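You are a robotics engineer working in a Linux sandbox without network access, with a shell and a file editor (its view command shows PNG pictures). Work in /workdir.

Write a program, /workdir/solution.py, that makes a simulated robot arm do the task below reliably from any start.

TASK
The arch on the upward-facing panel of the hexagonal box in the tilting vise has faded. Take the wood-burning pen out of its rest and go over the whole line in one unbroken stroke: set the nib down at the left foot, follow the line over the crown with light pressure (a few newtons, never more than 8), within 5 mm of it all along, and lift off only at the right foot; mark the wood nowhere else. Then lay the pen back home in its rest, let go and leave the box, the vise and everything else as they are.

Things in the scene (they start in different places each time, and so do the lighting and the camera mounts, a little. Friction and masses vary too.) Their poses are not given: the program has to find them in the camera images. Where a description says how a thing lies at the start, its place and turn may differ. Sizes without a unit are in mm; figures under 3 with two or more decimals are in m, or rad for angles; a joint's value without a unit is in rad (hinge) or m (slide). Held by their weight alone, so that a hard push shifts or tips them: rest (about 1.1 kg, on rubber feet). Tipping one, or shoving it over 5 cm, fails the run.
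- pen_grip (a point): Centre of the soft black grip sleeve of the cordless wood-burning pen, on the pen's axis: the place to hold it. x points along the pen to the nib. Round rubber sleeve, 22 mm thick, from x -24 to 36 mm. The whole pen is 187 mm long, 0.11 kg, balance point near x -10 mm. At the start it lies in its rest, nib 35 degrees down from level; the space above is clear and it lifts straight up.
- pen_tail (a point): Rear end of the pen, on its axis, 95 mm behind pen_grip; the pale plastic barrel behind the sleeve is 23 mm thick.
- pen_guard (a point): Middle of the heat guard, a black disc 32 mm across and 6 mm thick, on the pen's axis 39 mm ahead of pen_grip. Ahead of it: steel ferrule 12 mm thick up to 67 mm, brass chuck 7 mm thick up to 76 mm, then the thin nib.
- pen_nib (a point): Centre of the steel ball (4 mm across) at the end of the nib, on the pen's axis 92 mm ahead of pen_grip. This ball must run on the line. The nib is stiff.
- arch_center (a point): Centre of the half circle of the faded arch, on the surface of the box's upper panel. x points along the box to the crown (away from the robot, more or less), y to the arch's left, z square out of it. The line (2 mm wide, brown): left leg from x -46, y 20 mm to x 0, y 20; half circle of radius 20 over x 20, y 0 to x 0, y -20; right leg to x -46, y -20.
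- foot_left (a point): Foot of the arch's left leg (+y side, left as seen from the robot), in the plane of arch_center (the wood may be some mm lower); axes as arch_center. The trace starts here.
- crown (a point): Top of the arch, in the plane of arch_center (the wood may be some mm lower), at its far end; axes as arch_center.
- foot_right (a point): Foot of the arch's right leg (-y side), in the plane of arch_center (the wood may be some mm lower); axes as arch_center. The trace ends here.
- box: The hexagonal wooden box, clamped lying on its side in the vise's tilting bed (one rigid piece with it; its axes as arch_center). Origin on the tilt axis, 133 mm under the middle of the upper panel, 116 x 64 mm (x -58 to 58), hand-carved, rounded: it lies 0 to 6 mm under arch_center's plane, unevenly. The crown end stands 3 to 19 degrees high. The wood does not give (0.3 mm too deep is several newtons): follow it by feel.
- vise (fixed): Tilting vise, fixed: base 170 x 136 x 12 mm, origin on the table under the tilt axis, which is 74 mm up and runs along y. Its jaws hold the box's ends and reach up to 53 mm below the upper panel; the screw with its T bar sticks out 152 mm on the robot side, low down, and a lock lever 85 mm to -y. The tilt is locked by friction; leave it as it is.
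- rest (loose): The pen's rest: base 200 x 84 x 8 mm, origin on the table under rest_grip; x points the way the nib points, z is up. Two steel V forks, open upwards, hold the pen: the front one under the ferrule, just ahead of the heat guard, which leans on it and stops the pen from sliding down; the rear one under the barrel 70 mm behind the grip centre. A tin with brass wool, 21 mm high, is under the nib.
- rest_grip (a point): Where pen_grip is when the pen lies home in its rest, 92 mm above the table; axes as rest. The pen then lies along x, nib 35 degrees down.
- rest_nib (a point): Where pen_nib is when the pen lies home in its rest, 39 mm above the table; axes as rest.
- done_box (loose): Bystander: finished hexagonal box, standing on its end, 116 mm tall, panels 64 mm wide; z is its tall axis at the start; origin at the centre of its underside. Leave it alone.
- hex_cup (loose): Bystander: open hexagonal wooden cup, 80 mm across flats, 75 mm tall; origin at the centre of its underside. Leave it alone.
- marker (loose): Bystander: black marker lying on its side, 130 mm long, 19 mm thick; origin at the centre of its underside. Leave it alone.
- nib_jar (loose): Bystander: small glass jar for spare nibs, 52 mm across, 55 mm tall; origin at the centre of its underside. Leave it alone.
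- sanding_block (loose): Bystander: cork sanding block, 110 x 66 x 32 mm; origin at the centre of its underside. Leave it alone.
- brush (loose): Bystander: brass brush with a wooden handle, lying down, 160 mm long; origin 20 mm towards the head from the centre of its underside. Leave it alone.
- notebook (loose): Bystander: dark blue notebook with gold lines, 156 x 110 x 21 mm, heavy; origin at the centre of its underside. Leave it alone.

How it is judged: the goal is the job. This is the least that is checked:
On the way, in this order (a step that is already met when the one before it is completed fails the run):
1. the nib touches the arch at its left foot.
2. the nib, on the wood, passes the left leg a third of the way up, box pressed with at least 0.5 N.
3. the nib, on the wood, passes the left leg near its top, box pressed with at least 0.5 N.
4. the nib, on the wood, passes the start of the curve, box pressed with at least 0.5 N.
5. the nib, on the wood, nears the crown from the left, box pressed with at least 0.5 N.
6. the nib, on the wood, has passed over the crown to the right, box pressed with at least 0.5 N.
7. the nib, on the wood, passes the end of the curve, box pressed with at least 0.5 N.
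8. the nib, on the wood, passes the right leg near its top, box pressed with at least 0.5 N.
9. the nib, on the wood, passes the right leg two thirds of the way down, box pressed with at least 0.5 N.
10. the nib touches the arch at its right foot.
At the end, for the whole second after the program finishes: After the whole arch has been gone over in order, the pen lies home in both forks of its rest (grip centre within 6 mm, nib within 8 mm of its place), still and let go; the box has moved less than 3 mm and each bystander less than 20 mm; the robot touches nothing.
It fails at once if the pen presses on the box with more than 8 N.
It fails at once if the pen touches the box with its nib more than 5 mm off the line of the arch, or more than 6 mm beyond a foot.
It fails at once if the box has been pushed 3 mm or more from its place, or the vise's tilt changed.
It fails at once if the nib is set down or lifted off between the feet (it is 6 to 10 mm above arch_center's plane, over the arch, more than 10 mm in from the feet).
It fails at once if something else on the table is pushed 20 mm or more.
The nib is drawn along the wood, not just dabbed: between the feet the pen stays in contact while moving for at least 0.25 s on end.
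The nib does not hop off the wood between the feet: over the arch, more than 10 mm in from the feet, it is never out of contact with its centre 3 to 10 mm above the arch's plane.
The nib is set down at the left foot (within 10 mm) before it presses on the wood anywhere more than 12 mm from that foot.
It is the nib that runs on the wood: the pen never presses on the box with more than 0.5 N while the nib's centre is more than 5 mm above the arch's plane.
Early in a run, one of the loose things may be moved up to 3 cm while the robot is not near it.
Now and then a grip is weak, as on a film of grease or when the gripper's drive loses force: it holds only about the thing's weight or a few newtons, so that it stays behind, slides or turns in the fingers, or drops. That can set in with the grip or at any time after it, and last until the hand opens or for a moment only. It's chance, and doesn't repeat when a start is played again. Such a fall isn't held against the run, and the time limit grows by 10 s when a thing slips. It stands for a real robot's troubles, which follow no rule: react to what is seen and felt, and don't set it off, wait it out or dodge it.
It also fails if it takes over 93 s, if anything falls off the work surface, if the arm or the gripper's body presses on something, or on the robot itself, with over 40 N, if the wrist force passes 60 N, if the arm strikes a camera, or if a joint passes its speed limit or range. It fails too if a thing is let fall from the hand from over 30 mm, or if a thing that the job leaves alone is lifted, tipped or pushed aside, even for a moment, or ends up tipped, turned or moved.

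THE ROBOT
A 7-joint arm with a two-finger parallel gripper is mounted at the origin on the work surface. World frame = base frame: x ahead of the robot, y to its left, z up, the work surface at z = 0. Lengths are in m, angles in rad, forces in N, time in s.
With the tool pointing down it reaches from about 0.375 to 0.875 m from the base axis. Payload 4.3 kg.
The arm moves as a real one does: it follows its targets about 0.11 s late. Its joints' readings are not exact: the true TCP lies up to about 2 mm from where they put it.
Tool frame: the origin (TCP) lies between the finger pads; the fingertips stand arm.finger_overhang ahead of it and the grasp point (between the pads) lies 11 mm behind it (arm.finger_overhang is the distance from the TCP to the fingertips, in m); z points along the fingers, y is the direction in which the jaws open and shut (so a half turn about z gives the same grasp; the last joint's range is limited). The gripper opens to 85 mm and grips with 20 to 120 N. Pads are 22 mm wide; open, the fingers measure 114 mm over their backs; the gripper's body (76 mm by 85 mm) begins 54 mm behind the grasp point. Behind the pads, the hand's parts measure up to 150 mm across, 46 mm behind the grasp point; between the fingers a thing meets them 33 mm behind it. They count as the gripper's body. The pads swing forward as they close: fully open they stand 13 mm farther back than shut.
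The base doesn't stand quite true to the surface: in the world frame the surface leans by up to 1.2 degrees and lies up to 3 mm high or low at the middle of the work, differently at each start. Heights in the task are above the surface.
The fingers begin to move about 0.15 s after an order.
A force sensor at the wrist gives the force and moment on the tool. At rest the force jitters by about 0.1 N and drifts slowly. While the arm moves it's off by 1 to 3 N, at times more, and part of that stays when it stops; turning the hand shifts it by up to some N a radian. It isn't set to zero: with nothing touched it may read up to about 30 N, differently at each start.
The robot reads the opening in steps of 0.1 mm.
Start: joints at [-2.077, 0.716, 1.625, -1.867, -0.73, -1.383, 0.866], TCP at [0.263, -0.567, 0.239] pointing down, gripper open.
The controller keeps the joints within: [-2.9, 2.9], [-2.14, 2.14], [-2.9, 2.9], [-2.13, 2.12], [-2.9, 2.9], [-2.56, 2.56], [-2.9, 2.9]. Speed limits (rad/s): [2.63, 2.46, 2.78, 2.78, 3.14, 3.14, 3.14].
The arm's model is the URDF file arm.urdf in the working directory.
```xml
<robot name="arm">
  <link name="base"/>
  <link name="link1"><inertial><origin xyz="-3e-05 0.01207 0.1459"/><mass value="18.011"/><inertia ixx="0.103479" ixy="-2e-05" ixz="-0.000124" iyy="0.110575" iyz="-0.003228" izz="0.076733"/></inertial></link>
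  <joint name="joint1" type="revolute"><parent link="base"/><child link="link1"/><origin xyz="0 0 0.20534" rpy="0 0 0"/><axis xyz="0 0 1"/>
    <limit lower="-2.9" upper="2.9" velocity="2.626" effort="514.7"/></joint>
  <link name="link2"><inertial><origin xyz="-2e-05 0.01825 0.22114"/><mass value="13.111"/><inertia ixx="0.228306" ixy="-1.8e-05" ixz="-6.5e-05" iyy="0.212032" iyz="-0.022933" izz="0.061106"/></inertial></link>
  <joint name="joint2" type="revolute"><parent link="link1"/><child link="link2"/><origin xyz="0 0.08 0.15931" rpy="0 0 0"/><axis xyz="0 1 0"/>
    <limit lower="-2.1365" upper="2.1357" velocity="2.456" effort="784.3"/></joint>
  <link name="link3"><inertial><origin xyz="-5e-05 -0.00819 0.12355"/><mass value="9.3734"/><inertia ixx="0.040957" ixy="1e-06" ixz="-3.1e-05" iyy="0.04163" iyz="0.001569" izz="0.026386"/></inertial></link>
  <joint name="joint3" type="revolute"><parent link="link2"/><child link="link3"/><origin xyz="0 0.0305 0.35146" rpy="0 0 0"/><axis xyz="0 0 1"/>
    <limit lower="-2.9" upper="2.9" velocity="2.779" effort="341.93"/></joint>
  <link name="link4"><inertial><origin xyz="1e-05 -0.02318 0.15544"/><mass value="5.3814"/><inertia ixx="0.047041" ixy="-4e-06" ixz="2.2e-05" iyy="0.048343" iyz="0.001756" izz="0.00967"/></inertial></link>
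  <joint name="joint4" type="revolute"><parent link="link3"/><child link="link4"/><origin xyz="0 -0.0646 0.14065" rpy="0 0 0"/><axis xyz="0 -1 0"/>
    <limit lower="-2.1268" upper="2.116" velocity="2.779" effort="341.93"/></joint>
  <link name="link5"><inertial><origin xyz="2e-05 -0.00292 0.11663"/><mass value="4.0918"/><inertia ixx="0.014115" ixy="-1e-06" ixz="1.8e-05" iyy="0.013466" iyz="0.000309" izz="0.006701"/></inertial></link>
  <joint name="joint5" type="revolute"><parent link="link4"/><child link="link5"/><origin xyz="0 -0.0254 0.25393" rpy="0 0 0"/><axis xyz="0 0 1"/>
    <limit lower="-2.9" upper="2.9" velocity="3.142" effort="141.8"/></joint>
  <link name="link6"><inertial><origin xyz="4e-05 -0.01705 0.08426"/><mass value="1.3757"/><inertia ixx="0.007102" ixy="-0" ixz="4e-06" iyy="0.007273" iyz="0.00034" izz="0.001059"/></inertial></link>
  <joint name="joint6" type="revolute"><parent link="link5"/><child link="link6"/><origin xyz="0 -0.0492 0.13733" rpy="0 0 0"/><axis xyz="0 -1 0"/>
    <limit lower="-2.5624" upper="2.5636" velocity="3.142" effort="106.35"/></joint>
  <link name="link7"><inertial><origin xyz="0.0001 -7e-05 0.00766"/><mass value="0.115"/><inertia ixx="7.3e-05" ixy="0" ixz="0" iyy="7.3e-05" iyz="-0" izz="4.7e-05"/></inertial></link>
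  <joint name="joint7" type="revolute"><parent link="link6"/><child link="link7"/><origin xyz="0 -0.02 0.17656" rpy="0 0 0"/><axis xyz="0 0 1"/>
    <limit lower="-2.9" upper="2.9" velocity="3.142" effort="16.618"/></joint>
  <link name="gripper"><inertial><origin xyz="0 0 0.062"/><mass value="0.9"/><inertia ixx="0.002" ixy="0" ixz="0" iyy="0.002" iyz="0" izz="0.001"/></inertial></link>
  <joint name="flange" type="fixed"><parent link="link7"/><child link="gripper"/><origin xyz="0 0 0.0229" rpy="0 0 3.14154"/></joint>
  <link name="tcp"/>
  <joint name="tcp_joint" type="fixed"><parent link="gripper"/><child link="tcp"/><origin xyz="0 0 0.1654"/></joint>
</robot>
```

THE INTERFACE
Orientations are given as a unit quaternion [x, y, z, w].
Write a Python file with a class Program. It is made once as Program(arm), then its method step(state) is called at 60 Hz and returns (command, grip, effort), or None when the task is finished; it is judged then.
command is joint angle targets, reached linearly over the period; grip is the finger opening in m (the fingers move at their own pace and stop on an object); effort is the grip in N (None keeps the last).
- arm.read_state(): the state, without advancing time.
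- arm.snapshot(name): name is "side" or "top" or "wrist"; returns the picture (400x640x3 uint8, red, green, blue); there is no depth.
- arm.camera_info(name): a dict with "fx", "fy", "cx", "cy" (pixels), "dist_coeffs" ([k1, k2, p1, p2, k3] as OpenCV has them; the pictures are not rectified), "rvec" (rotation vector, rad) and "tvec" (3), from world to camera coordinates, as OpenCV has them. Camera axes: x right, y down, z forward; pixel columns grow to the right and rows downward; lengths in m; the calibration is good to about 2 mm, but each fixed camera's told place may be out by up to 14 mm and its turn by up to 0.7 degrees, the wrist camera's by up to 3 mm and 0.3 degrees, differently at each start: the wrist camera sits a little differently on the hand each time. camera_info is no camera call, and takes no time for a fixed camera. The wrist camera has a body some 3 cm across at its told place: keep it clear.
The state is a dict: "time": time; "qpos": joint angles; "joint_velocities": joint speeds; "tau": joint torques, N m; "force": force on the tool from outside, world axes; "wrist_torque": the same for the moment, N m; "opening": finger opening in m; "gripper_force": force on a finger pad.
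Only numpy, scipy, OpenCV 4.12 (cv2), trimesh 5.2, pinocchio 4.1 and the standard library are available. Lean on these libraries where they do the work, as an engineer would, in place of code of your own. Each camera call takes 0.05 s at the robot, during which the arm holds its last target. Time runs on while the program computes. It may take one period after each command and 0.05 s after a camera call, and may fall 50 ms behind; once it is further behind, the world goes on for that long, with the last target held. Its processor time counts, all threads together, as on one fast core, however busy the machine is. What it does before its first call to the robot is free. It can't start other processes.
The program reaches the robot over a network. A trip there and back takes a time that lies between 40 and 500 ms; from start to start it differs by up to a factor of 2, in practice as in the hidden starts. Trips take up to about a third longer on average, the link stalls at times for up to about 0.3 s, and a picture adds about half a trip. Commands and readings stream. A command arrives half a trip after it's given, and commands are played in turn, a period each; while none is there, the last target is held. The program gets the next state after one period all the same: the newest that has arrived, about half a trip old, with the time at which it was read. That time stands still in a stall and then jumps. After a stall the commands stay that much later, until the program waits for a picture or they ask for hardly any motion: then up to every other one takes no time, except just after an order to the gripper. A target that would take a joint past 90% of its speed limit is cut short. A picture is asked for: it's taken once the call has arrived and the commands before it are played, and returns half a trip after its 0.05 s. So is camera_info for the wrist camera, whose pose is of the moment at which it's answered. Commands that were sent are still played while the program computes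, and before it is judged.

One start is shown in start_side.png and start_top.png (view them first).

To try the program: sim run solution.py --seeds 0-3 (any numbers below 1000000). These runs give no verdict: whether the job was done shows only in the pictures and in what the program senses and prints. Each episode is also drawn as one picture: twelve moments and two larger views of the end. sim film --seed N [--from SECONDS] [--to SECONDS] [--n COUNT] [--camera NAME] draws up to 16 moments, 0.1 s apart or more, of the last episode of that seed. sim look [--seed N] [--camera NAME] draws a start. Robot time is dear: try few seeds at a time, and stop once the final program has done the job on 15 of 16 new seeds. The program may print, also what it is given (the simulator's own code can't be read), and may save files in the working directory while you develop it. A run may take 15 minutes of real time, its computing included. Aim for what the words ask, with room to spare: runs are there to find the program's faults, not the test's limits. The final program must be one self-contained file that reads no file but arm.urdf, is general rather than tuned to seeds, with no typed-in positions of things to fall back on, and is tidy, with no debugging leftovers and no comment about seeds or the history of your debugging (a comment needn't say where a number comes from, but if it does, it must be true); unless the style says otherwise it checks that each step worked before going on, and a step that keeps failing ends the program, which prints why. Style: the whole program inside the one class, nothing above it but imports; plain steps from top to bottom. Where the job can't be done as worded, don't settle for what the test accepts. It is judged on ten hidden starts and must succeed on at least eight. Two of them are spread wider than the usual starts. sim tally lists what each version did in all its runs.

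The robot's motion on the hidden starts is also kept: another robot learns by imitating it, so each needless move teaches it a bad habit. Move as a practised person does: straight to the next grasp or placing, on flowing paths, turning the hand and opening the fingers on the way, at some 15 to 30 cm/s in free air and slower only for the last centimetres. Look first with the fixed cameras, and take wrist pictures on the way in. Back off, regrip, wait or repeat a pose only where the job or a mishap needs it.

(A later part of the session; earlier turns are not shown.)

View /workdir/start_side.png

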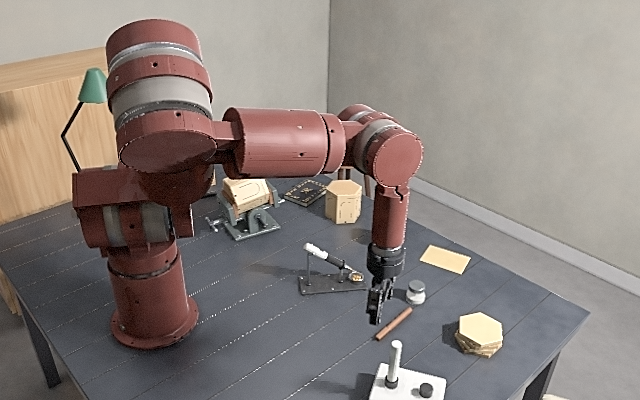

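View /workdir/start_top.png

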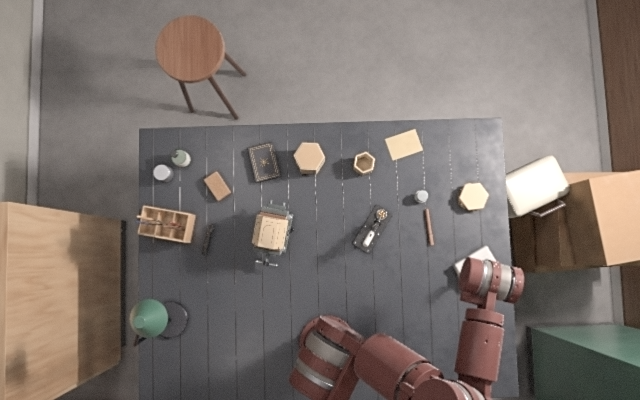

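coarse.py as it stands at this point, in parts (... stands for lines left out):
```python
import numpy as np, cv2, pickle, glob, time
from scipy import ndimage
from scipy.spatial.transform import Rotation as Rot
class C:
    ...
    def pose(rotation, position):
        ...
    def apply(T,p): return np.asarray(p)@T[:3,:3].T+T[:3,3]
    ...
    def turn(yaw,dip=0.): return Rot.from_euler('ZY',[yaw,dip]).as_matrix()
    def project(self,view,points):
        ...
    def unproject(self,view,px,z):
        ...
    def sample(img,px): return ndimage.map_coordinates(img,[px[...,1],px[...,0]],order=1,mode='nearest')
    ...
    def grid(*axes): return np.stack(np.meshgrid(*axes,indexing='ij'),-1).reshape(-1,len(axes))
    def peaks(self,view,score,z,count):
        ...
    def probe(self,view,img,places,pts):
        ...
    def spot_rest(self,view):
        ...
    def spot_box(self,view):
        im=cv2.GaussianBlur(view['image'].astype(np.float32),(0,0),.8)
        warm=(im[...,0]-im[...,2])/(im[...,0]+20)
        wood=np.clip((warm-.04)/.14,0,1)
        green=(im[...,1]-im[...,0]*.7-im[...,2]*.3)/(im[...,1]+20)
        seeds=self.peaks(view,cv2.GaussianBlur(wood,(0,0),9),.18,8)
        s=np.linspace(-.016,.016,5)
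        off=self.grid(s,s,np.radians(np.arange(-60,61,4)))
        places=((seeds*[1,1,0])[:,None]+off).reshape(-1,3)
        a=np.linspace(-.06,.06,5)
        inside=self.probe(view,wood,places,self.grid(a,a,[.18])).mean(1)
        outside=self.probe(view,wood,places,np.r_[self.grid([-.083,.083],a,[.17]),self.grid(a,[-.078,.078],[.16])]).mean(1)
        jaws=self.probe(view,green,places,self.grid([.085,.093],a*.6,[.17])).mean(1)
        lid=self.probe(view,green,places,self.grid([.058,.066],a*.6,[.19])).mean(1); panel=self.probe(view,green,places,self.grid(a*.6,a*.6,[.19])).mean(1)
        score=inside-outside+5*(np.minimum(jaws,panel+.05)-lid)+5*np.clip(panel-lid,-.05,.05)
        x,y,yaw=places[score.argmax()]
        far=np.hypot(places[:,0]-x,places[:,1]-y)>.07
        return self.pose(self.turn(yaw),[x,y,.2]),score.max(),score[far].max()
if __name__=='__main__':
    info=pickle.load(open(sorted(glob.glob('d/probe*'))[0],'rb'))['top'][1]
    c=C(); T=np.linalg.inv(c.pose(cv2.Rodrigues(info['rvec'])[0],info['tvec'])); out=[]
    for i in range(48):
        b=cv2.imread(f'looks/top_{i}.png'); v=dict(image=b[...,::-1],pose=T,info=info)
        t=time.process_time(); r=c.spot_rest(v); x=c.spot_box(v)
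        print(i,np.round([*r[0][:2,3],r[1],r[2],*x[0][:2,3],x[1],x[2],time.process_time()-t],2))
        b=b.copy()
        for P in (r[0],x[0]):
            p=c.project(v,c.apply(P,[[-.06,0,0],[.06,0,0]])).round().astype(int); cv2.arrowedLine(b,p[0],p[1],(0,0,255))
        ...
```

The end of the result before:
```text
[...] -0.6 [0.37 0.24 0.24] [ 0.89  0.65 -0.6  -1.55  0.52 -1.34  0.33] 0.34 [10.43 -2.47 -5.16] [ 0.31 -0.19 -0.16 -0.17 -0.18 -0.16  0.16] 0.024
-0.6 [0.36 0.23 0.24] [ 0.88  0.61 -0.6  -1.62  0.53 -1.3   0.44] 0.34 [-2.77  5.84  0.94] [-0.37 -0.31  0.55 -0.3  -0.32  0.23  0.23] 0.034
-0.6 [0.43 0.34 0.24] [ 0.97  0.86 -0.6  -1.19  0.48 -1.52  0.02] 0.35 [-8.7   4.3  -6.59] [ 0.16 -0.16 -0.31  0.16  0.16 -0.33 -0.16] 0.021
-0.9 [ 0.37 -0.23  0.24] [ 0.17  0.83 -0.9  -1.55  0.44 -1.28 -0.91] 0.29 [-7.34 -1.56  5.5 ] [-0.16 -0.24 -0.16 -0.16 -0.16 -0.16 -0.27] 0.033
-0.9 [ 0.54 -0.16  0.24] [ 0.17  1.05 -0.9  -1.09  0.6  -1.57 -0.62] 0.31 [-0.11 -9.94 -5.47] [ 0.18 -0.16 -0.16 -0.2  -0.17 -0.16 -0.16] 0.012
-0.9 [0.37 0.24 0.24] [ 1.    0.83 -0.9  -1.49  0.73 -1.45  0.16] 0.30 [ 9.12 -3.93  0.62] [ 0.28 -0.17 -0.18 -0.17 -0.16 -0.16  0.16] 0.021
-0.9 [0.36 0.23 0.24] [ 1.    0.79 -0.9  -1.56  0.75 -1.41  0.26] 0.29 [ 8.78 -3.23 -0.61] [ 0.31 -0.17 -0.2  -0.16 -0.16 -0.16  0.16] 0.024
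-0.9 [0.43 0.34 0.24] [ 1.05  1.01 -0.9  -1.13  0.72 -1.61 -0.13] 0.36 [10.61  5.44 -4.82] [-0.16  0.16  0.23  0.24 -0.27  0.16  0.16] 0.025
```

```bash
cd /workdir; cat > solution.py <<'E'
import itertools

import cv2
import numpy as np
import pinocchio as pin
from scipy import ndimage
from scipy.interpolate import BSpline
from scipy.optimize import nnls
from scipy.spatial.transform import Rotation


class Program:
    """Takes the wood-burning pen, traces the arch by feel and lays the pen back home."""

    class Stop(Exception):
        """A step has failed for good."""

    DT = 1 / 60
    OPEN = 0.085
    EFFORT = 80
    TRAVEL_SPEED = 0.30
    DOWN = np.diag([1.0, -1.0, -1.0])

    PEN_DIP = np.radians(35)
    HAND_LEAN = np.radians(10)
    HOLD_AT = -0.007
    NIB = np.array([0.092, 0, 0])
    BALL = 0.002
    BARREL = [(-0.088, -0.030, 0.0115), (-0.024, -0.024, 0.0115)]
    SLEEVE = [(-0.020, 0.030, 0.011)]
    POINT = [(0.048, 0.065, 0.006), (0.067, 0.067, 0.006), (0.069, 0.075, 0.0035)]

    LEG = 0.046
    RADIUS = 0.020
    LENGTH = 2 * LEG + np.pi * RADIUS
    PRESSURE = 2.8
    STIFFNESS = 10000.0
    STROKE_SPEED = 0.006
    JOINT_CREEP = 0.006

    def __init__(self, arm):
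        cv2.setNumThreads(1)
        self.arm = arm
        self.model = pin.buildModelFromUrdf("arm.urdf")
        self.data = self.model.createData()
        self.tcp = self.model.getFrameId("tcp")
        self.pen_in_rest = self.pose([0, 0, 0.092], self.turn(0, self.PEN_DIP))
        self.hand_on_pen = (self.pose([self.HOLD_AT, 0, 0], self.turn(0, self.HAND_LEAN - self.PEN_DIP) @ self.DOWN)
                            @ self.pose([0, 0, 0.011]))
        self.pen_in_hand = np.linalg.inv(self.hand_on_pen)
        self.grip = self.OPEN
        self.steps = self.job()

    def step(self, state):
        self.state = state
        try:
            next(self.steps)
        except StopIteration:
            return None
        except self.Stop as reason:
            print("Stopped:", reason)
            return None
        return self.q, self.grip, self.EFFORT

    # ---------------------------------------------------------------- the job

    def job(self):
        self.survey()
        yield from self.approach_pen()
        yield from self.take_pen()
        yield from self.approach_arch()
        yield from self.trace()
        yield from self.lay_pen_home()

    def survey(self):
        self.q = np.array(self.state["qpos"])
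        self.wrist_info = self.arm.camera_info("wrist")
        self.mount = np.linalg.inv(self.hand(self.q)) @ self.camera_pose(self.wrist_info)
        top = self.look("top")
        self.rest = self.spot_rest(top)
        self.box = self.spot_box(top)

    def approach_pen(self):
        grasp = self.rest @ self.pen_in_rest @ self.hand_on_pen
        over = self.raised(grasp, 0.19)
        yield from self.travel([self.raised(self.between(self.hand(self.q), over, 0.4), 0.06), over],
                               elbow=self.elbow_for(grasp))
        views = [self.look("wrist")]
        self.rest = self.search(views[0], self.loaded_rest_score, self.rest, 0.045, 0.25)
        self.rest = self.fit_rest(views, True, (8, 4, 2))
        grasp = self.rest @ self.pen_in_rest @ self.hand_on_pen
        yield from self.travel([grasp @ self.pose([0, 0, -0.06])])
        views.append(self.look("wrist"))
        self.centre_camera(views)
        self.rest = self.fit_rest(views, True, (8, 4, 2))

    def take_pen(self):
        grasp = self.rest @ self.pen_in_rest @ self.hand_on_pen
        self.grip = 0.045
        yield from self.travel([grasp], speed=0.12)
        self.grip = 0.0
        yield from self.wait(0.8)

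    def approach_arch(self):
        start = self.hand(self.q)
        side = 0.060 if start[1, 3] > self.box[1, 3] else -0.055
        over = self.writing_pose(self.arch_pose(self.box, np.radians(11)), [0.0, side, 0.07])
        rise = over[2, 3] - start[2, 3]
        yield from self.travel([self.raised(start, 0.7 * rise), self.raised(start, rise), over], elbow=self.elbow_for(over))
        views = [self.look("wrist")]
        self.arch = self.fit_arch(views, self.spot_arch(views[0]), (6, 3, 2))
        self.pen_in_hand = self.fit_held_pen(views)
        yield from self.travel([self.writing_pose(self.arch, self.line(0) + [0, 0, h]) for h in (0.045, 0.012)], speed=0.15)
        views.append(self.look("wrist"))
        self.arch = self.fit_arch(views, self.arch, (6, 3, 2))
        self.pen_in_hand = self.fit_held_pen(views)

    def trace(self):
        nib = self.apply(self.pen_in_hand, self.NIB)
        to_arch = np.linalg.inv(self.arch)
        axes = self.arch[:3, :3]
        attitude = self.hand(self.q)[:3, :3]
        senses = self.choose_senses(nib)
        marks = np.linspace(0, self.LENGTH, 4000)
        line = np.array([self.line(s) for s in marks])
        height = self.apply(to_arch @ self.hand(self.q), nib)[2]

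        def steer(s, height):
            gap = self.line(s) + [0, 0, height] - self.apply(to_arch @ self.hand(self.q), nib)
            velocity = np.clip(gap / self.DT, -0.012, 0.012)
            self.q = self.q + self.DT * self.one_way_rates(self.q, nib, axes @ velocity, attitude, senses)

        readings = []
        for i in range(90):
            height = max(height - 0.005 * self.DT, 0.006)
            steer(0, height)
            readings.append(self.state["force"])
            yield
        zero = np.mean(readings[-30:], 0)
        while (self.state["force"] - zero) @ axes[:, 2] < 0.7:
            height -= 0.0012 * self.DT
            if height < -0.008:
                raise self.Stop("no wood")
            steer(0, height)
            self.dbg = [0, height, *self.apply(to_arch @ self.hand(self.state["qpos"]), nib), *(self.state["force"] - zero) @ axes, 0, 0]
            yield
        s, speed, last, wood, slope = 0.0, 0.0, 0.0, None, 0.0
        while last < self.LENGTH - 0.0007:
            at = self.apply(to_arch @ self.hand(self.state["qpos"]), nib)
            force = (self.state["force"] - zero) @ axes
            here = marks[np.argmin(((line[:, :2] - at[:2]) ** 2).sum(1))]
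            felt = at[2] + force[2] / self.STIFFNESS
            wood = felt if wood is None else wood + slope * (here - last)
            last = here
            miss = felt - wood
            wood += 0.25 * miss
            slope += 60 * miss * speed / self.STROKE_SPEED
            speed = min(speed + 0.004 * self.DT, self.STROKE_SPEED)
            s = min(s + speed * self.DT, self.LENGTH)
            height = wood + slope * (s - here) - self.PRESSURE / self.STIFFNESS
            steer(s, height)
            self.dbg = [s, height, *at, *force, felt, slope]
            yield

    def lay_pen_home(self):
        start = self.hand(self.q)
        home = self.rest @ self.pen_in_rest @ self.hand_on_pen
        top = start[2, 3] + 0.06 - home[2, 3]
        yield from self.travel([self.raised(start, 0.03), self.raised(start, 0.07), self.raised(home, top), self.raised(home, top - 0.04), self.raised(home, 0.07)],
                               elbow=self.elbow_for(home))
        self.look("wrist")
        yield from self.travel([self.raised(home, 0.001)], speed=0.1)
        self.grip = 0.05
        yield from self.wait(0.5)
        yield from self.travel([home @ self.pose([0, 0, -0.09])])
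        self.look("wrist")

    # ---------------------------------------------------------------- moving

    def wait(self, seconds):
        for _ in range(round(seconds / self.DT)):
            yield

    def travel(self, poses, speed=TRAVEL_SPEED, elbow=None):
        """One flowing move to the last pose, rounding off the corners at the others."""
        poses = [self.hand(self.q)] + poses
        first = poses[0][:3, :3]
        points = np.array([np.r_[p[:3, 3], pin.log3(p[:3, :3] @ first.T)] for p in poses])
        degree = min(2, len(points) - 1)
        knots = np.r_[[0] * degree, np.linspace(0, 1, len(points) - degree + 1), [1] * degree]
        curve = BSpline(knots, points, degree)
        u = np.linspace(0, 1, 400)
        way = np.r_[0, np.cumsum(np.linalg.norm(np.diff(curve(u) * [1, 1, 1, 0.2, 0.2, 0.2], axis=0), axis=1))]
        elbows = [self.q[2], self.q[2] if elbow is None else elbow]
        ramp = 0.45
        duration = max(way[-1] / speed, abs(elbows[1] - elbows[0]) / 1.0, 0.2) + ramp
        t = np.arange(self.DT, duration, self.DT)
        share = np.cumsum(np.sin(np.pi / 2 * np.minimum(np.minimum(t, duration - t) / ramp, 1)) ** 2)
        for part in share / share[-1]:
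            point = curve(np.interp(part * way[-1], way, u))
            target = self.pose(point[:3], pin.exp3(point[3:]) @ first)
            q = self.joints_for(target, self.q, np.interp(part, [0, 1], elbows))
            if q is None:
                raise self.Stop("the way leads out of the arm's reach")
            self.q = q
            yield

    def hand(self, q):
        pin.framesForwardKinematics(self.model, self.data, np.asarray(q))
        return self.data.oMf[self.tcp].homogeneous

    def jacobian(self, q):
        return pin.computeFrameJacobian(self.model, self.data, q, self.tcp, pin.LOCAL_WORLD_ALIGNED)

    def joints_for(self, target, q, elbow):
        """Inverse kinematics with the third joint, which swings the elbow, given. None if out of reach."""
        q, free = q.copy(), [0, 1, 3, 4, 5, 6]
        q[2] = elbow
        for _ in range(25):
            at = self.hand(q)
            error = np.r_[target[:3, 3] - at[:3, 3], pin.log3(target[:3, :3] @ at[:3, :3].T)]
            if np.abs(error).max() < 1e-6:
                return q if np.all(np.abs(q) < self.model.upperPositionLimit - 0.01) else None
            change = np.linalg.solve(self.jacobian(q)[:, free], error)
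            q[free] += change * min(1, 0.4 / np.abs(change).max())
        return None

    def elbow_for(self, target):
        """The most upright elbow with which the arm is neither folded up nor stretched out at the target."""
        guess = np.array([np.arctan2(target[1, 3], target[0, 3]), 0.6, 0, -1.6, 0, -1.0, 0])

        def cost(elbow):
            q = self.joints_for(target, guess, elbow)
            return np.inf if q is None else elbow ** 2 + 100 * max(0, abs(q[3] + 1.35) - 0.55) ** 2

        return min(np.linspace(-1, 1, 11), key=cost)

    def one_way_rates(self, q, nib, velocity, attitude, senses):
        """Joint speeds that give the nib its velocity and turn the hand least, each joint going its given way."""
        hand, jacobian = self.hand(q), self.jacobian(q)
        at_nib = jacobian[:3] - pin.skew(hand[:3, :3] @ nib) @ jacobian[3:]
        rows = np.vstack([300 * at_nib, jacobian[3:], 0.25 * np.eye(7)]) * senses
        wanted = np.concatenate([300 * velocity, 0.1 * pin.log3(attitude @ hand[:3, :3].T), np.zeros(7)])
        return senses * (self.JOINT_CREEP + nnls(rows, wanted - rows.sum(1) * self.JOINT_CREEP)[0])

    def choose_senses(self, nib):
        """Rehearses the stroke for every choice of turning directions and keeps the calmest."""
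        attitude = self.hand(self.q)[:3, :3]
        path = np.array([self.line(0) + [0, 0, 0.01]] + [self.line(s) for s in np.linspace(0, self.LENGTH, 7)])
        period = self.LENGTH / 6 / self.STROKE_SPEED
        velocities = np.diff(path, axis=0) @ self.arch[:3, :3].T / period

        def cost(senses):
            q, turned = self.q, 0
            for velocity in velocities:
                q = q + period * self.one_way_rates(q, nib, velocity, attitude, senses)
                turned = max(turned, np.linalg.norm(pin.log3(attitude.T @ self.hand(q)[:3, :3])))
            beyond = np.maximum(np.abs(q) - self.model.upperPositionLimit + 0.1, 0).sum()
            return turned + 0.25 * np.linalg.norm(q - self.q) + 10 * beyond

        return min(np.array(list(itertools.product((-1.0, 1.0), repeat=7))), key=cost)

    # ---------------------------------------------------------------- finding things roughly

    def spot_rest(self, view):
        pale = view["pale"]
        blobs = cv2.GaussianBlur(pale, (0, 0), 2) - cv2.GaussianBlur(pale, (0, 0), 6)
        around = self.grid([-0.004, 0.004], [-0.004, 0.004], np.radians(np.arange(-110, 111, 5)))
        places = (self.peaks(view, blobs, 0.126, 25)[:, None] + around).reshape(-1, 3)
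        places[:, :2] += 0.049 * np.c_[np.cos(places[:, 2]), np.sin(places[:, 2])]
        return self.best_place(places, self.loaded_rest_score(view, places))

    def loaded_rest_score(self, view, places):
        """A pale barrel, a dark sleeve and a lone yellow spot of brass wool, in a row on a dark base."""
        def pale(xs, ys):
            return self.probe(view, "pale", places, self.apply(self.pen_in_rest, self.grid(xs, ys, [0]))).mean(1)

        barrel = np.minimum(pale([-0.085, -0.07], [-0.004, 0.004]), pale([-0.06, -0.033], [-0.004, 0.004]))
        beside = np.maximum(pale([-0.085, -0.055, -0.035], [-0.021]), pale([-0.085, -0.055, -0.035], [0.021]))
        sleeve = pale([-0.008, 0.01, 0.028], [0])
        return np.clip(barrel - beside, 0, 2) * np.clip(barrel - sleeve, 0, 2) * self.wool_score(view, places)

    def wool_score(self, view, places):
        wool = self.probe(view, "yellow", places, self.circle([0.0775, 0, 0.021], 0.008, 6)).mean(1)
        around = self.probe(view, "yellow", places, self.circle([0.0775, 0, 0.008], 0.036, 12)[1:])
        return np.clip((wool - np.sort(around, 1)[:, -3]) / 0.15, 0, 1)

    def spot_box(self, view):
        """A square of wood with a reddish lid and the vise's green jaw at its far end."""
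        red, green, blue = cv2.split(cv2.GaussianBlur(view["image"].astype(np.float32), (0, 0), 0.8))
        view["wood"] = np.clip((view["yellow"] - 0.05) / 0.08, 0, 1)
        view["green"] = (green - 0.7 * red - 0.3 * blue) / (green + 20)
        shifts, across = np.linspace(-0.016, 0.016, 5), np.linspace(-0.06, 0.06, 5)
        around = self.grid(shifts, shifts, np.radians(np.arange(-52, 53, 4)))
        places = (self.peaks(view, cv2.GaussianBlur(view["wood"], (0, 0), 9), 0.18, 7)[:, None] + around).reshape(-1, 3)

        def mean(layer, xs, ys, z):
            return self.probe(view, layer, places, self.grid(xs, ys, [z])).mean(1)

        outside = (mean("wood", [-0.083, 0.083], across, 0.17) + mean("wood", across, [-0.078, 0.078], 0.16)) / 2
        jaw, lid = mean("green", [0.089], 0.6 * across, 0.17), mean("green", [0.062], 0.6 * across, 0.19)
        panel = mean("green", [0], 0.6 * across, 0.19)
        ends = np.clip(jaw - lid, -0.1, 0.1) + np.clip(panel - lid, -0.05, 0.05)
        return self.best_place(places, (mean("wood", across, across, 0.18) - outside) * (1 + 6 * ends))

    def spot_arch(self, view):
        """The thin dark line of the right shape on the panel that faces up."""
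        grey = view["grey"]
        closed = cv2.morphologyEx(grey, cv2.MORPH_CLOSE, np.ones((9, 9)))
        on_wood = cv2.blur(view["yellow"], (9, 9)) > 0.03
        line = ((closed - grey > 0.06 * closed) & on_wood).astype(np.uint8)
        view["line"] = np.exp(-cv2.distanceTransform(1 - line, cv2.DIST_L2, 3) / 3)
        points = np.array([self.line(s) for s in np.linspace(0, self.LENGTH, 17)])
        blank = np.r_[self.grid([-0.04, -0.02, 0], [0], [0]), self.grid([-0.052], [-0.02, 0.02], [0])]
        arch = self.arch_pose(np.eye(4), np.radians(11))

        def score(view, places):
            return (self.probe(view, "line", places, self.apply(arch, points)).mean(1)
                    - 0.5 * self.probe(view, "line", places, self.apply(arch, blank)).mean(1))

        return self.search(view, score, self.box, 0.04, 0.25) @ arch

    def search(self, view, score, guess, shift, twist):
        """The best place on the table near a guess, on a coarse grid and then on a fine one."""
        for shrink, count in ((1, 21), (0.15, 9)):
            shifts = np.linspace(-shift, shift, count) * shrink
            places = self.grid(shifts, shifts, np.linspace(-twist, twist, 7) * np.sqrt(shrink))
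            places += [*guess[:2, 3], np.arctan2(guess[1, 0], guess[0, 0])]
            guess = self.best_place(places, score(view, places))
        return guess

    def peaks(self, view, layer, z, count):
        """The strongest peaks of a layer that lie within reach, as places (x, y, 0)."""
        rows, columns = np.nonzero((layer == cv2.dilate(layer, np.ones((7, 7)))) & (layer > 0.1 * layer.max()))
        points = self.unproject(view, np.c_[columns, rows], z) * [1, 1, 0]
        near = (np.abs(np.linalg.norm(points, axis=1) - 0.6) < 0.32) & (points[:, 0] > 0.15)
        return points[near][np.argsort(-layer[rows, columns][near])[:count]]

    def probe(self, view, layer, places, points):
        """A layer's values at a thing's points, for each place (x, y, yaw) at which the thing might stand."""
        cos, sin = np.cos(places[:, 2:]), np.sin(places[:, 2:])
        x, y, z = points.T
        world = np.broadcast_arrays(places[:, :1] + cos * x - sin * y, places[:, 1:2] + sin * x + cos * y, z)
        return self.sample(view[layer], self.project(view, np.stack(world, -1)))

    def best_place(self, places, scores):
        x, y, yaw = places[np.argmax(scores)]
        return self.pose([x, y, 0], self.turn(yaw))

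    # ---------------------------------------------------------------- measuring things closely

    def centre_camera(self, views):
        """Corrects the wrist camera's sideways place on the hand by where it sees the open fingers' pads."""
        y = self.state["opening"] / 2
        edges = np.array([[[-0.008, y, -0.006], [0.008, y, -0.006]],
                          [[-0.010, y, -0.010], [-0.010, y, -0.031]],
                          [[0.010, y + 0.002, -0.006], [0.010, y + 0.006, -0.006]]])
        lines = [np.linspace(*(edge * [1, side, 1]), 8) for edge in edges for side in (-1, 1)]
        shift, support = self.fit([dict(view, pose=self.mount) for view in views],
                                  lambda x, view: [(line - x, 0) for line in lines], [0.002] * 3, (11, 5, 2))
        if support > 0.5:
            self.mount[1, 3] += np.clip(shift[1], -0.004, 0.004)
            for view in views:
                view["pose"] = view["hand"] @ self.mount

    def fit_rest(self, views, loaded, reaches):
        marks = [(self.circle([0.0775, 0, 0.021], 0.0213, 28), 1)]
        marks += [(self.circle(screw, 0.003, 6), 0) for screw in self.grid([-0.001, -0.086], [-0.032, 0.032], [0.009])]

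        def outline(x, view):
            rest = self.rest @ self.nudge(x)
            pen = self.pen_outline(rest @ self.pen_in_rest, view, self.BARREL + self.POINT) if loaded else []
            return pen + [(self.apply(rest, line), kind) for line, kind in marks]

        x, support = self.fit(views, outline, [0.01, 0.01, 0.005, 0.004, 0.004, 0.1], reaches)
        return self.rest @ self.nudge(x)

    def fit_arch(self, views, guess, reaches):
        marks = [(np.array([self.line(s) for s in np.linspace(0.002, self.LENGTH - 0.002, 61)]), -1)]
        marks += [(self.line(s) + self.grid([0], np.linspace(-0.0005, 0.0005, 5), [0]), 0) for s in (0, self.LENGTH)]
        x, support = self.fit(views, lambda x, view: [(self.apply(guess @ self.nudge(x), line), kind) for line, kind in marks],
                              [0.01, 0.01, 0.01, 0.006, 0.15, 0.1], reaches)
        return guess @ self.nudge(x)

    def fit_held_pen(self, views):
        def outline(x, view):
            pen = self.pen_in_hand @ self.nudge(x)
            ball = self.circle([0, 0, 0], self.BALL, 16)[8:] @ view["pose"][:3, :3].T + self.apply(pen, self.NIB)
            return self.pen_outline(pen, view, self.POINT + [(0.037, 0.041, 0.016), (0.042, 0.042, 0.016), (0.008, 0.030, 0.011), (-0.024, -0.024, 0.0115), (-0.036, -0.025, 0.0115)]) + [(ball, 0)]

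        x, support = self.fit([dict(view, pose=self.mount) for view in views], outline,
                              [0.003, 0.002, 0.001, 1e-6, 0.01, 0.01], (8, 4, 2))
        return self.pen_in_hand @ self.nudge(x)

    def pen_outline(self, pen, view, parts):
        """The edges that a camera sees of the pen's round parts: both sides of a length, the near side of a rim."""
        _, y, z = self.apply(np.linalg.inv(pen), view["pose"][:3, 3])
        facing, lines = np.arctan2(z, y), []
        for start, end, radius in parts:
            half = np.arccos(min(radius / np.hypot(y, z), 1))
            if start == end:
                runs = [(start, facing + half * np.linspace(-0.8, 0.8, 9))]
            else:
                runs = [(np.linspace(start, end, 2 + int((end - start) / 0.004)), facing + a) for a in (-half, half)]
            for x, angle in runs:
                line = np.stack(np.broadcast_arrays(x, radius * np.cos(angle), radius * np.sin(angle)), 1)
                lines.append((self.apply(pen, line), 0))
        return lines

    def fit(self, views, outline, spread, reaches):
        """Fits a model's lines to the pictures; returns its parameters and the share of the lines that was found."""
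        spread = np.array(spread)
        x, unit = np.zeros(len(spread)), np.eye(len(spread))

        def pieces(x, view):
            lines = outline(x * spread, view)
            starts = self.project(view, np.vstack([line[:-1] for line, _ in lines]))
            ends = self.project(view, np.vstack([line[1:] for line, _ in lines]))
            return (starts + ends) / 2, ends - starts, np.concatenate([[kind] * (len(line) - 1) for line, kind in lines])

        for reach in reaches:
            found = []
            for view in views:
                middle, along, kinds = pieces(x, view)
                across = along[:, ::-1] * [1, -1] / np.linalg.norm(along, axis=1, keepdims=True)
                slopes = np.stack([((pieces(x + 0.01 * d, view)[0] - middle) * across).sum(1) / 0.01 for d in unit], 1)
                seen = np.all((middle > 3) & (middle < [636, 365]), 1)
                found.append(np.c_[self.nearest_edges(view, middle, along, across, kinds, reach), slopes][seen])
            found = np.vstack(found)
            offsets, trust, slopes, change = found[:, 0], found[:, 1], found[:, 2:], 0 * x
            for scale in np.geomspace(reach, max(0.7, reach / 5), 6):
                weights = trust / (1 + ((offsets - slopes @ change) / scale) ** 2) ** 2
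                change = np.linalg.solve(slopes.T * weights @ slopes + unit, slopes.T @ (weights * offsets) - x)
            x = x + change
        return x * spread, (trust * (np.abs(offsets - slopes @ change) < 1.2)).sum() / max(len(trust), 20)

    def nearest_edges(self, view, middle, along, across, kinds, reach):
        """For each piece of a line: how many pixels to the side the picture shows it, and how clearly (0 to 1)."""
        steps = np.arange(-reach - 4, reach + 4.1, 0.25)
        shade = np.mean([self.sample(view["grey"], (middle + k * along)[:, None] + steps[:, None] * across[:, None])
                         for k in (-0.25, 0.25)], 0)
        left, centre, right = shade[:, :-32], shade[:, 16:-16], shade[:, 32:]
        stripe = kinds[:, None] * ((shade[:, 12:-20] + centre + shade[:, 20:-12]) / 3 - (left + right) / 2) - np.abs(left - right) / 4
        edge = np.abs(shade[:, 20:-12] - shade[:, 12:-20])
        strength = np.where(kinds[:, None] == 0, edge, stripe) / (centre.mean(1, keepdims=True) + 20)
        steps = steps[16:-16]
        best = np.argmax(strength * np.exp(-0.3 * (steps / reach) ** 2), 1)
        return np.c_[steps[best], np.clip(strength[np.arange(len(best)), best] / 0.1 - 0.2, 0, 1)]

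    # ---------------------------------------------------------------- cameras

    def look(self, name):
        image = self.arm.snapshot(name)
        hand = self.hand(self.arm.read_state()["qpos"])
        info = self.wrist_info if name == "wrist" else self.arm.camera_info(name)
        red, green, blue = cv2.split(cv2.GaussianBlur(image.astype(np.float32), (0, 0), 0.6))
        return {"image": image, "info": info, "hand": hand,
                "pose": hand @ self.mount if name == "wrist" else self.camera_pose(info),
                "grey": (red + green + blue) / 3,
                "pale": np.log(np.minimum(red, blue) + 10),
                "yellow": (green - blue - np.maximum(red - 1.25 * green, 0)) / (green + 20)}

    def camera_pose(self, info):
        return np.linalg.inv(self.pose(info["tvec"], pin.exp3(np.array(info["rvec"], float))))

    @staticmethod
    def project(view, points):
        pose, info = view["pose"], view["info"]
        local = (points - pose[:3, 3]) @ pose[:3, :3]
        flat = local[..., :2] / np.maximum(local[..., 2:], 1e-3)
        flat = flat * (1 + info["dist_coeffs"][0] * np.minimum(flat[..., :1] ** 2 + flat[..., 1:] ** 2, 2))
        return flat * [info["fx"], info["fy"]] + [info["cx"], info["cy"]]

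    @staticmethod
    def unproject(view, pixels, z):
        pose, info = view["pose"], view["info"]
        matrix = np.array([[info["fx"], 0, info["cx"]], [0, info["fy"], info["cy"]], [0, 0, 1]])
        flat = cv2.undistortPoints(np.array(pixels, float).reshape(-1, 1, 2), matrix, np.array(info["dist_coeffs"]))[:, 0]
        rays = np.c_[flat, np.ones(len(flat))] @ pose[:3, :3].T
        return pose[:3, 3] + rays * (z - pose[2, 3]) / rays[:, 2:]

    @staticmethod
    def sample(layer, pixels):
        return ndimage.map_coordinates(layer, [pixels[..., 1], pixels[..., 0]], order=1, mode="nearest")

    # ---------------------------------------------------------------- geometry

    def line(self, s):
        """The point of the arch at distance s along it from the left foot, in the arch's axes."""
        angle = np.clip((s - self.LEG) / self.RADIUS, 0, np.pi)
        down_leg = max(self.LEG - s, s - self.LENGTH + self.LEG, 0)
        return np.array([self.RADIUS * np.sin(angle) - down_leg, self.RADIUS * np.cos(angle), 0])

    def arch_pose(self, box, tilt):
        """The arch of a box whose outline, seen from above, is centred on the given place."""
        return box @ self.pose([-0.010, 0, 0.074 + 0.130 * np.cos(tilt)], self.turn(0, -tilt))

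    def writing_pose(self, arch, point):
        """The hand's pose that puts the nib at a point given in the arch's axes."""
        return arch @ self.pose(point, self.turn(0, self.PEN_DIP)) @ self.pose(-self.NIB) @ np.linalg.inv(self.pen_in_hand)

    @staticmethod
    def pose(position, rotation=np.eye(3)):
        pose = np.eye(4)
        pose[:3, :3], pose[:3, 3] = rotation, position
        return pose

    def nudge(self, x):
        return self.pose(x[:3], pin.exp3(x[3:]))

    def raised(self, pose, height):
        return self.pose([0, 0, height]) @ pose

    def between(self, a, b, share):
        return self.pose(a[:3, 3] + share * (b[:3, 3] - a[:3, 3]),
                         pin.exp3(share * pin.log3(b[:3, :3] @ a[:3, :3].T)) @ a[:3, :3])

    @staticmethod
    def turn(yaw, dip=0.0):
        return Rotation.from_euler("ZY", [yaw, dip]).as_matrix()

    @staticmethod
    def apply(pose, points):
        return points @ pose[:3, :3].T + pose[:3, 3]

    @staticmethod
    def grid(*axes):
        return np.stack(np.meshgrid(*axes, indexing="ij"), -1).reshape(-1, len(axes)).astype(float)

    @staticmethod
    def circle(centre, radius, count):
        angles = np.linspace(0, 2 * np.pi, count + 1)
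        return centre + radius * np.c_[np.cos(angles), np.sin(angles), 0 * angles]
E
cat > devtail.py <<'E'

import pickle, sys, time
np.set_printoptions(precision=2,suppress=True,linewidth=200)
Base=Program
class Program(Base):
    def __init__(s,arm):
        super().__init__(arm); s.log=[]; s.views=[]; s.dbg=None; s.fits=[]; s.state={'time':0}
    def look(s,name):
        v=super().look(name); v['id']=len(s.views); s.views.append(v); v['time']=s.state['time']; v['cmd']=s.hand(s.q)
        v['vars']={k:getattr(s,k).copy() for k in ('rest','box','arch','pen_in_hand','mount','q') if hasattr(s,k)}; return v
    def fit(s,views,outline,spread,reaches):
        t=time.process_time(); x,sup=super().fit(views,outline,spread,reaches); n=sys._getframe(1).f_code.co_name
        if VERBOSE: print('%.1f'%s.state['time'],n,x*1e3,'%.2f'%sup,'%.3f'%(time.process_time()-t))
        s.fits.append((n,sup,[(v['id'],[s.project(v,l) for l,_ in outline(x,v)]) for v in views])); return x,sup
    def step(s,st):
        try: r=super().step(st)
        except Exception:
            import traceback; print(traceback.format_exc()); r=None
        g=s.steps; tag=[]
        while g is not None and hasattr(g,'gi_code'): tag.append(g.gi_code.co_name); fr=g.gi_frame; g=g.gi_yieldfrom
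        loc={k:np.copy(v) for k,v in fr.f_locals.items() if k in('s','height','at','force','felt','slope','wood','speed','here')} if fr else {}
        s.log.append(dict(st,cmd=s.q.copy(),grip=s.grip,loc=loc,tag='/'.join(tag[1:])))
        if r is None or (st['time']>90 and not hasattr(s,'saved')):
            s.saved=1; f='d/run_%d.pkl'%(abs(s.views[0]['info']['tvec'][0])*1e6); print(f)
            pickle.dump(dict(log=s.log,fits=s.fits,views=[{k:v[k] for k in ('image','info','hand','pose','id','time','vars','cmd')} for v in s.views],**{k:getattr(s,k,None) for k in ('rest','box','arch','pen_in_hand','mount')}),open(f,'wb'))
        return r
VERBOSE=True
E
cat > off.py <<'E'
import pickle,glob,cv2,numpy as np,time
exec(open('solution.py').read()+open('devtail.py').read())
class Arm:
    def snapshot(s,n): return s.im
    def read_state(s): return {'qpos':np.zeros(7)}
def mk():
    p=Program(Arm()); p.q=np.zeros(7); p.mount=np.eye(4); return p
def view(p,v):
    p.arm.im=np.ascontiguousarray(v['image']); p.wrist_info=v['info']; w=p.look('wrist'); w['pose']=v['pose']; w['hand']=v.get('hand',v.get('tool')); return w
def draw(views,fits,k=2):
    ims={}
    last={}
    for n,sup,vs in fits:
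        for i,ls in vs: last[n,i]=ls
    for v in views: ims[v['id']]=cv2.resize(v['image'][...,::-1],None,fx=k,fy=k,interpolation=cv2.INTER_CUBIC)
    for (n,i),ls in last.items():
        for l in ls:
            for p in l: cv2.circle(ims[i],((p+.5)*k-.5).round().astype(int),1,(0,0,255),-1)
    return list(ims.values())
E
cat > ttop.py <<'E'
from off import *
import sys
info=pickle.load(open(sorted(glob.glob('d/probe*'))[0],'rb'))['top'][1]
p=mk(); out=[]; bp=p.best_place; M=[]
def best(pl,sc,*a,**k):
    b=pl[sc.argmax()]; M.append((sc.max(),sc[np.hypot(*(pl-b).T[:2])>.07].max())); return bp(pl,sc,*a,**k)
p.best_place=best
a=int(sys.argv[1])
for i in range(a,a+48):
    b=cv2.imread(f'looks/top_{i}.png'); t=time.process_time(); v=view(p,dict(image=b[...,::-1],info=info,pose=p.camera_pose(info)))
    for P in (p.spot_rest(v),p.raised(p.spot_box(v),.2)):
        q=p.project(v,p.apply(P,np.array([[-.06,0,0],[.06,0,0]]))).round().astype(int); cv2.arrowedLine(b,q[0],q[1],(0,0,255))
    out.append(b[130:300,190:450])
    if M[-2][1]>.5*M[-2][0] or M[-1][1]>.65*M[-1][0]: print(i,np.round(M[-2:],2).ravel())
print(time.process_time()-t,np.min(M[::2],0),np.max(M[::2],0),np.min(M[1::2],0),np.max(M[1::2],0))
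cv2.imwrite('m.png',np.vstack([np.hstack(out[i:i+6]) for i in range(0,48,6)]))
E
python ttop.py 0
cat > t.py <<'E'
from off import *
o=[]
for f in ['d/ex1_695.pkl','d/ex1_35715.pkl','d/ex1_13808.pkl']:
    p=mk(); V=[view(p,v) for v in pickle.load(open(f,'rb'))['views']]; p.mount=np.linalg.inv(V[1]['hand'])@V[1]['pose']; p.state['opening']=.0854
    p.rest=p.spot_rest(V[0]); p.box=p.spot_box(V[0]); t=time.process_time()
    p.rest=p.search(V[2],p.loaded_rest_score,p.rest,.045,.25); print(time.process_time()-t); p.rest=p.fit_rest(V[2:3],True,(8,4,2))
    p.centre_camera([V[2],V[4]]); p.rest=p.fit_rest([V[2],V[4]],True,(8,4,2)); t=time.process_time()
    a=p.spot_arch(V[5]); print(time.process_time()-t); a=p.fit_arch(V[5:6],a,(6,3,2)); a=p.fit_arch(V[5:7],a,(6,3,2)); print((np.linalg.inv(p.box)@a)[:3]*[57,57,57,1e3])
    d=draw(p.views,p.fits); o.append(np.hstack([d[i][:600,500:950] for i in (2,4,5,6)]))
cv2.imwrite('m.png',np.vstack(o))
E
python t.py
```

View /workdir/m.png

```text
47 [0.05 0.04 1.58 0.69]
0.14320406300000066 [0.05 0.01] [0.82 0.16] [1.14 0.58] [1.59 0.79]
0.039269160000000136
0.0 fit_rest [ -4.32   3.05   4.24   0.16  -0.52 -49.74] 0.52 0.024
0.0 centre_camera [ 2.11 -1.51  0.51] 0.85 0.011
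0.0 fit_rest [ 0.63  1.26  0.1   0.46 -1.42 -8.78] 0.47 0.042
0.04137744700000012
0.0 fit_arch [  1.54   1.3   12.77   0.05 107.83  -3.61] 1.00 0.010
0.0 fit_arch [  0.4   -0.03   0.01  -0.07 119.35  -1.18] 0.75 0.016
[[ 56.83   3.95   2.     1.19]
 [ -3.94  56.86  -0.17  -0.45]
 [ -2.01   0.03  56.96 214.49]]
0.027730189000000127
0.0 fit_rest [ -5.19  -1.88  -0.12   1.71   1.95 -88.4 ] 0.86 0.017
0.0 centre_camera [1.45 1.61 0.18] 0.86 0.008
0.0 fit_rest [ 0.45 -1.19  2.25  3.86  3.04 -5.34] 0.82 0.037
0.027799810999999952
0.0 fit_arch [ -1.02   1.69   4.32   0.01 -47.95  34.53] 0.99 0.010
0.0 fit_arch [  0.32   1.06   5.7    0.68 -24.15  13.04] 0.74 0.013
[[ 55.    -1.58 -14.88  -0.4 ]
 [  1.67  56.98   0.14 -40.63]
 [ 14.86  -0.57  55.02 211.26]]
0.029342648000000082
0.0 fit_rest [-2.   -0.98 -1.03 -0.11 -0.53 -9.31] 0.54 0.019
0.0 centre_camera [ 3.04 -1.   -0.66] 0.83 0.013
0.0 fit_rest [ -0.95  -1.87  -5.04   4.87  -4.1  -72.38] 0.81 0.037
0.03165518600000006
0.0 fit_arch [  0.49   1.29   6.75  -0.21 -40.44  35.82] 1.00 0.007
0.0 fit_arch [  1.05   0.65   6.81  -0.32 -61.55  20.48] 0.71 0.012
[[ 54.56   0.56 -16.49 -19.81]
 [ -0.32  56.99   0.89  -5.48]
 [ 16.5   -0.76  54.56 215.2 ]]
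```

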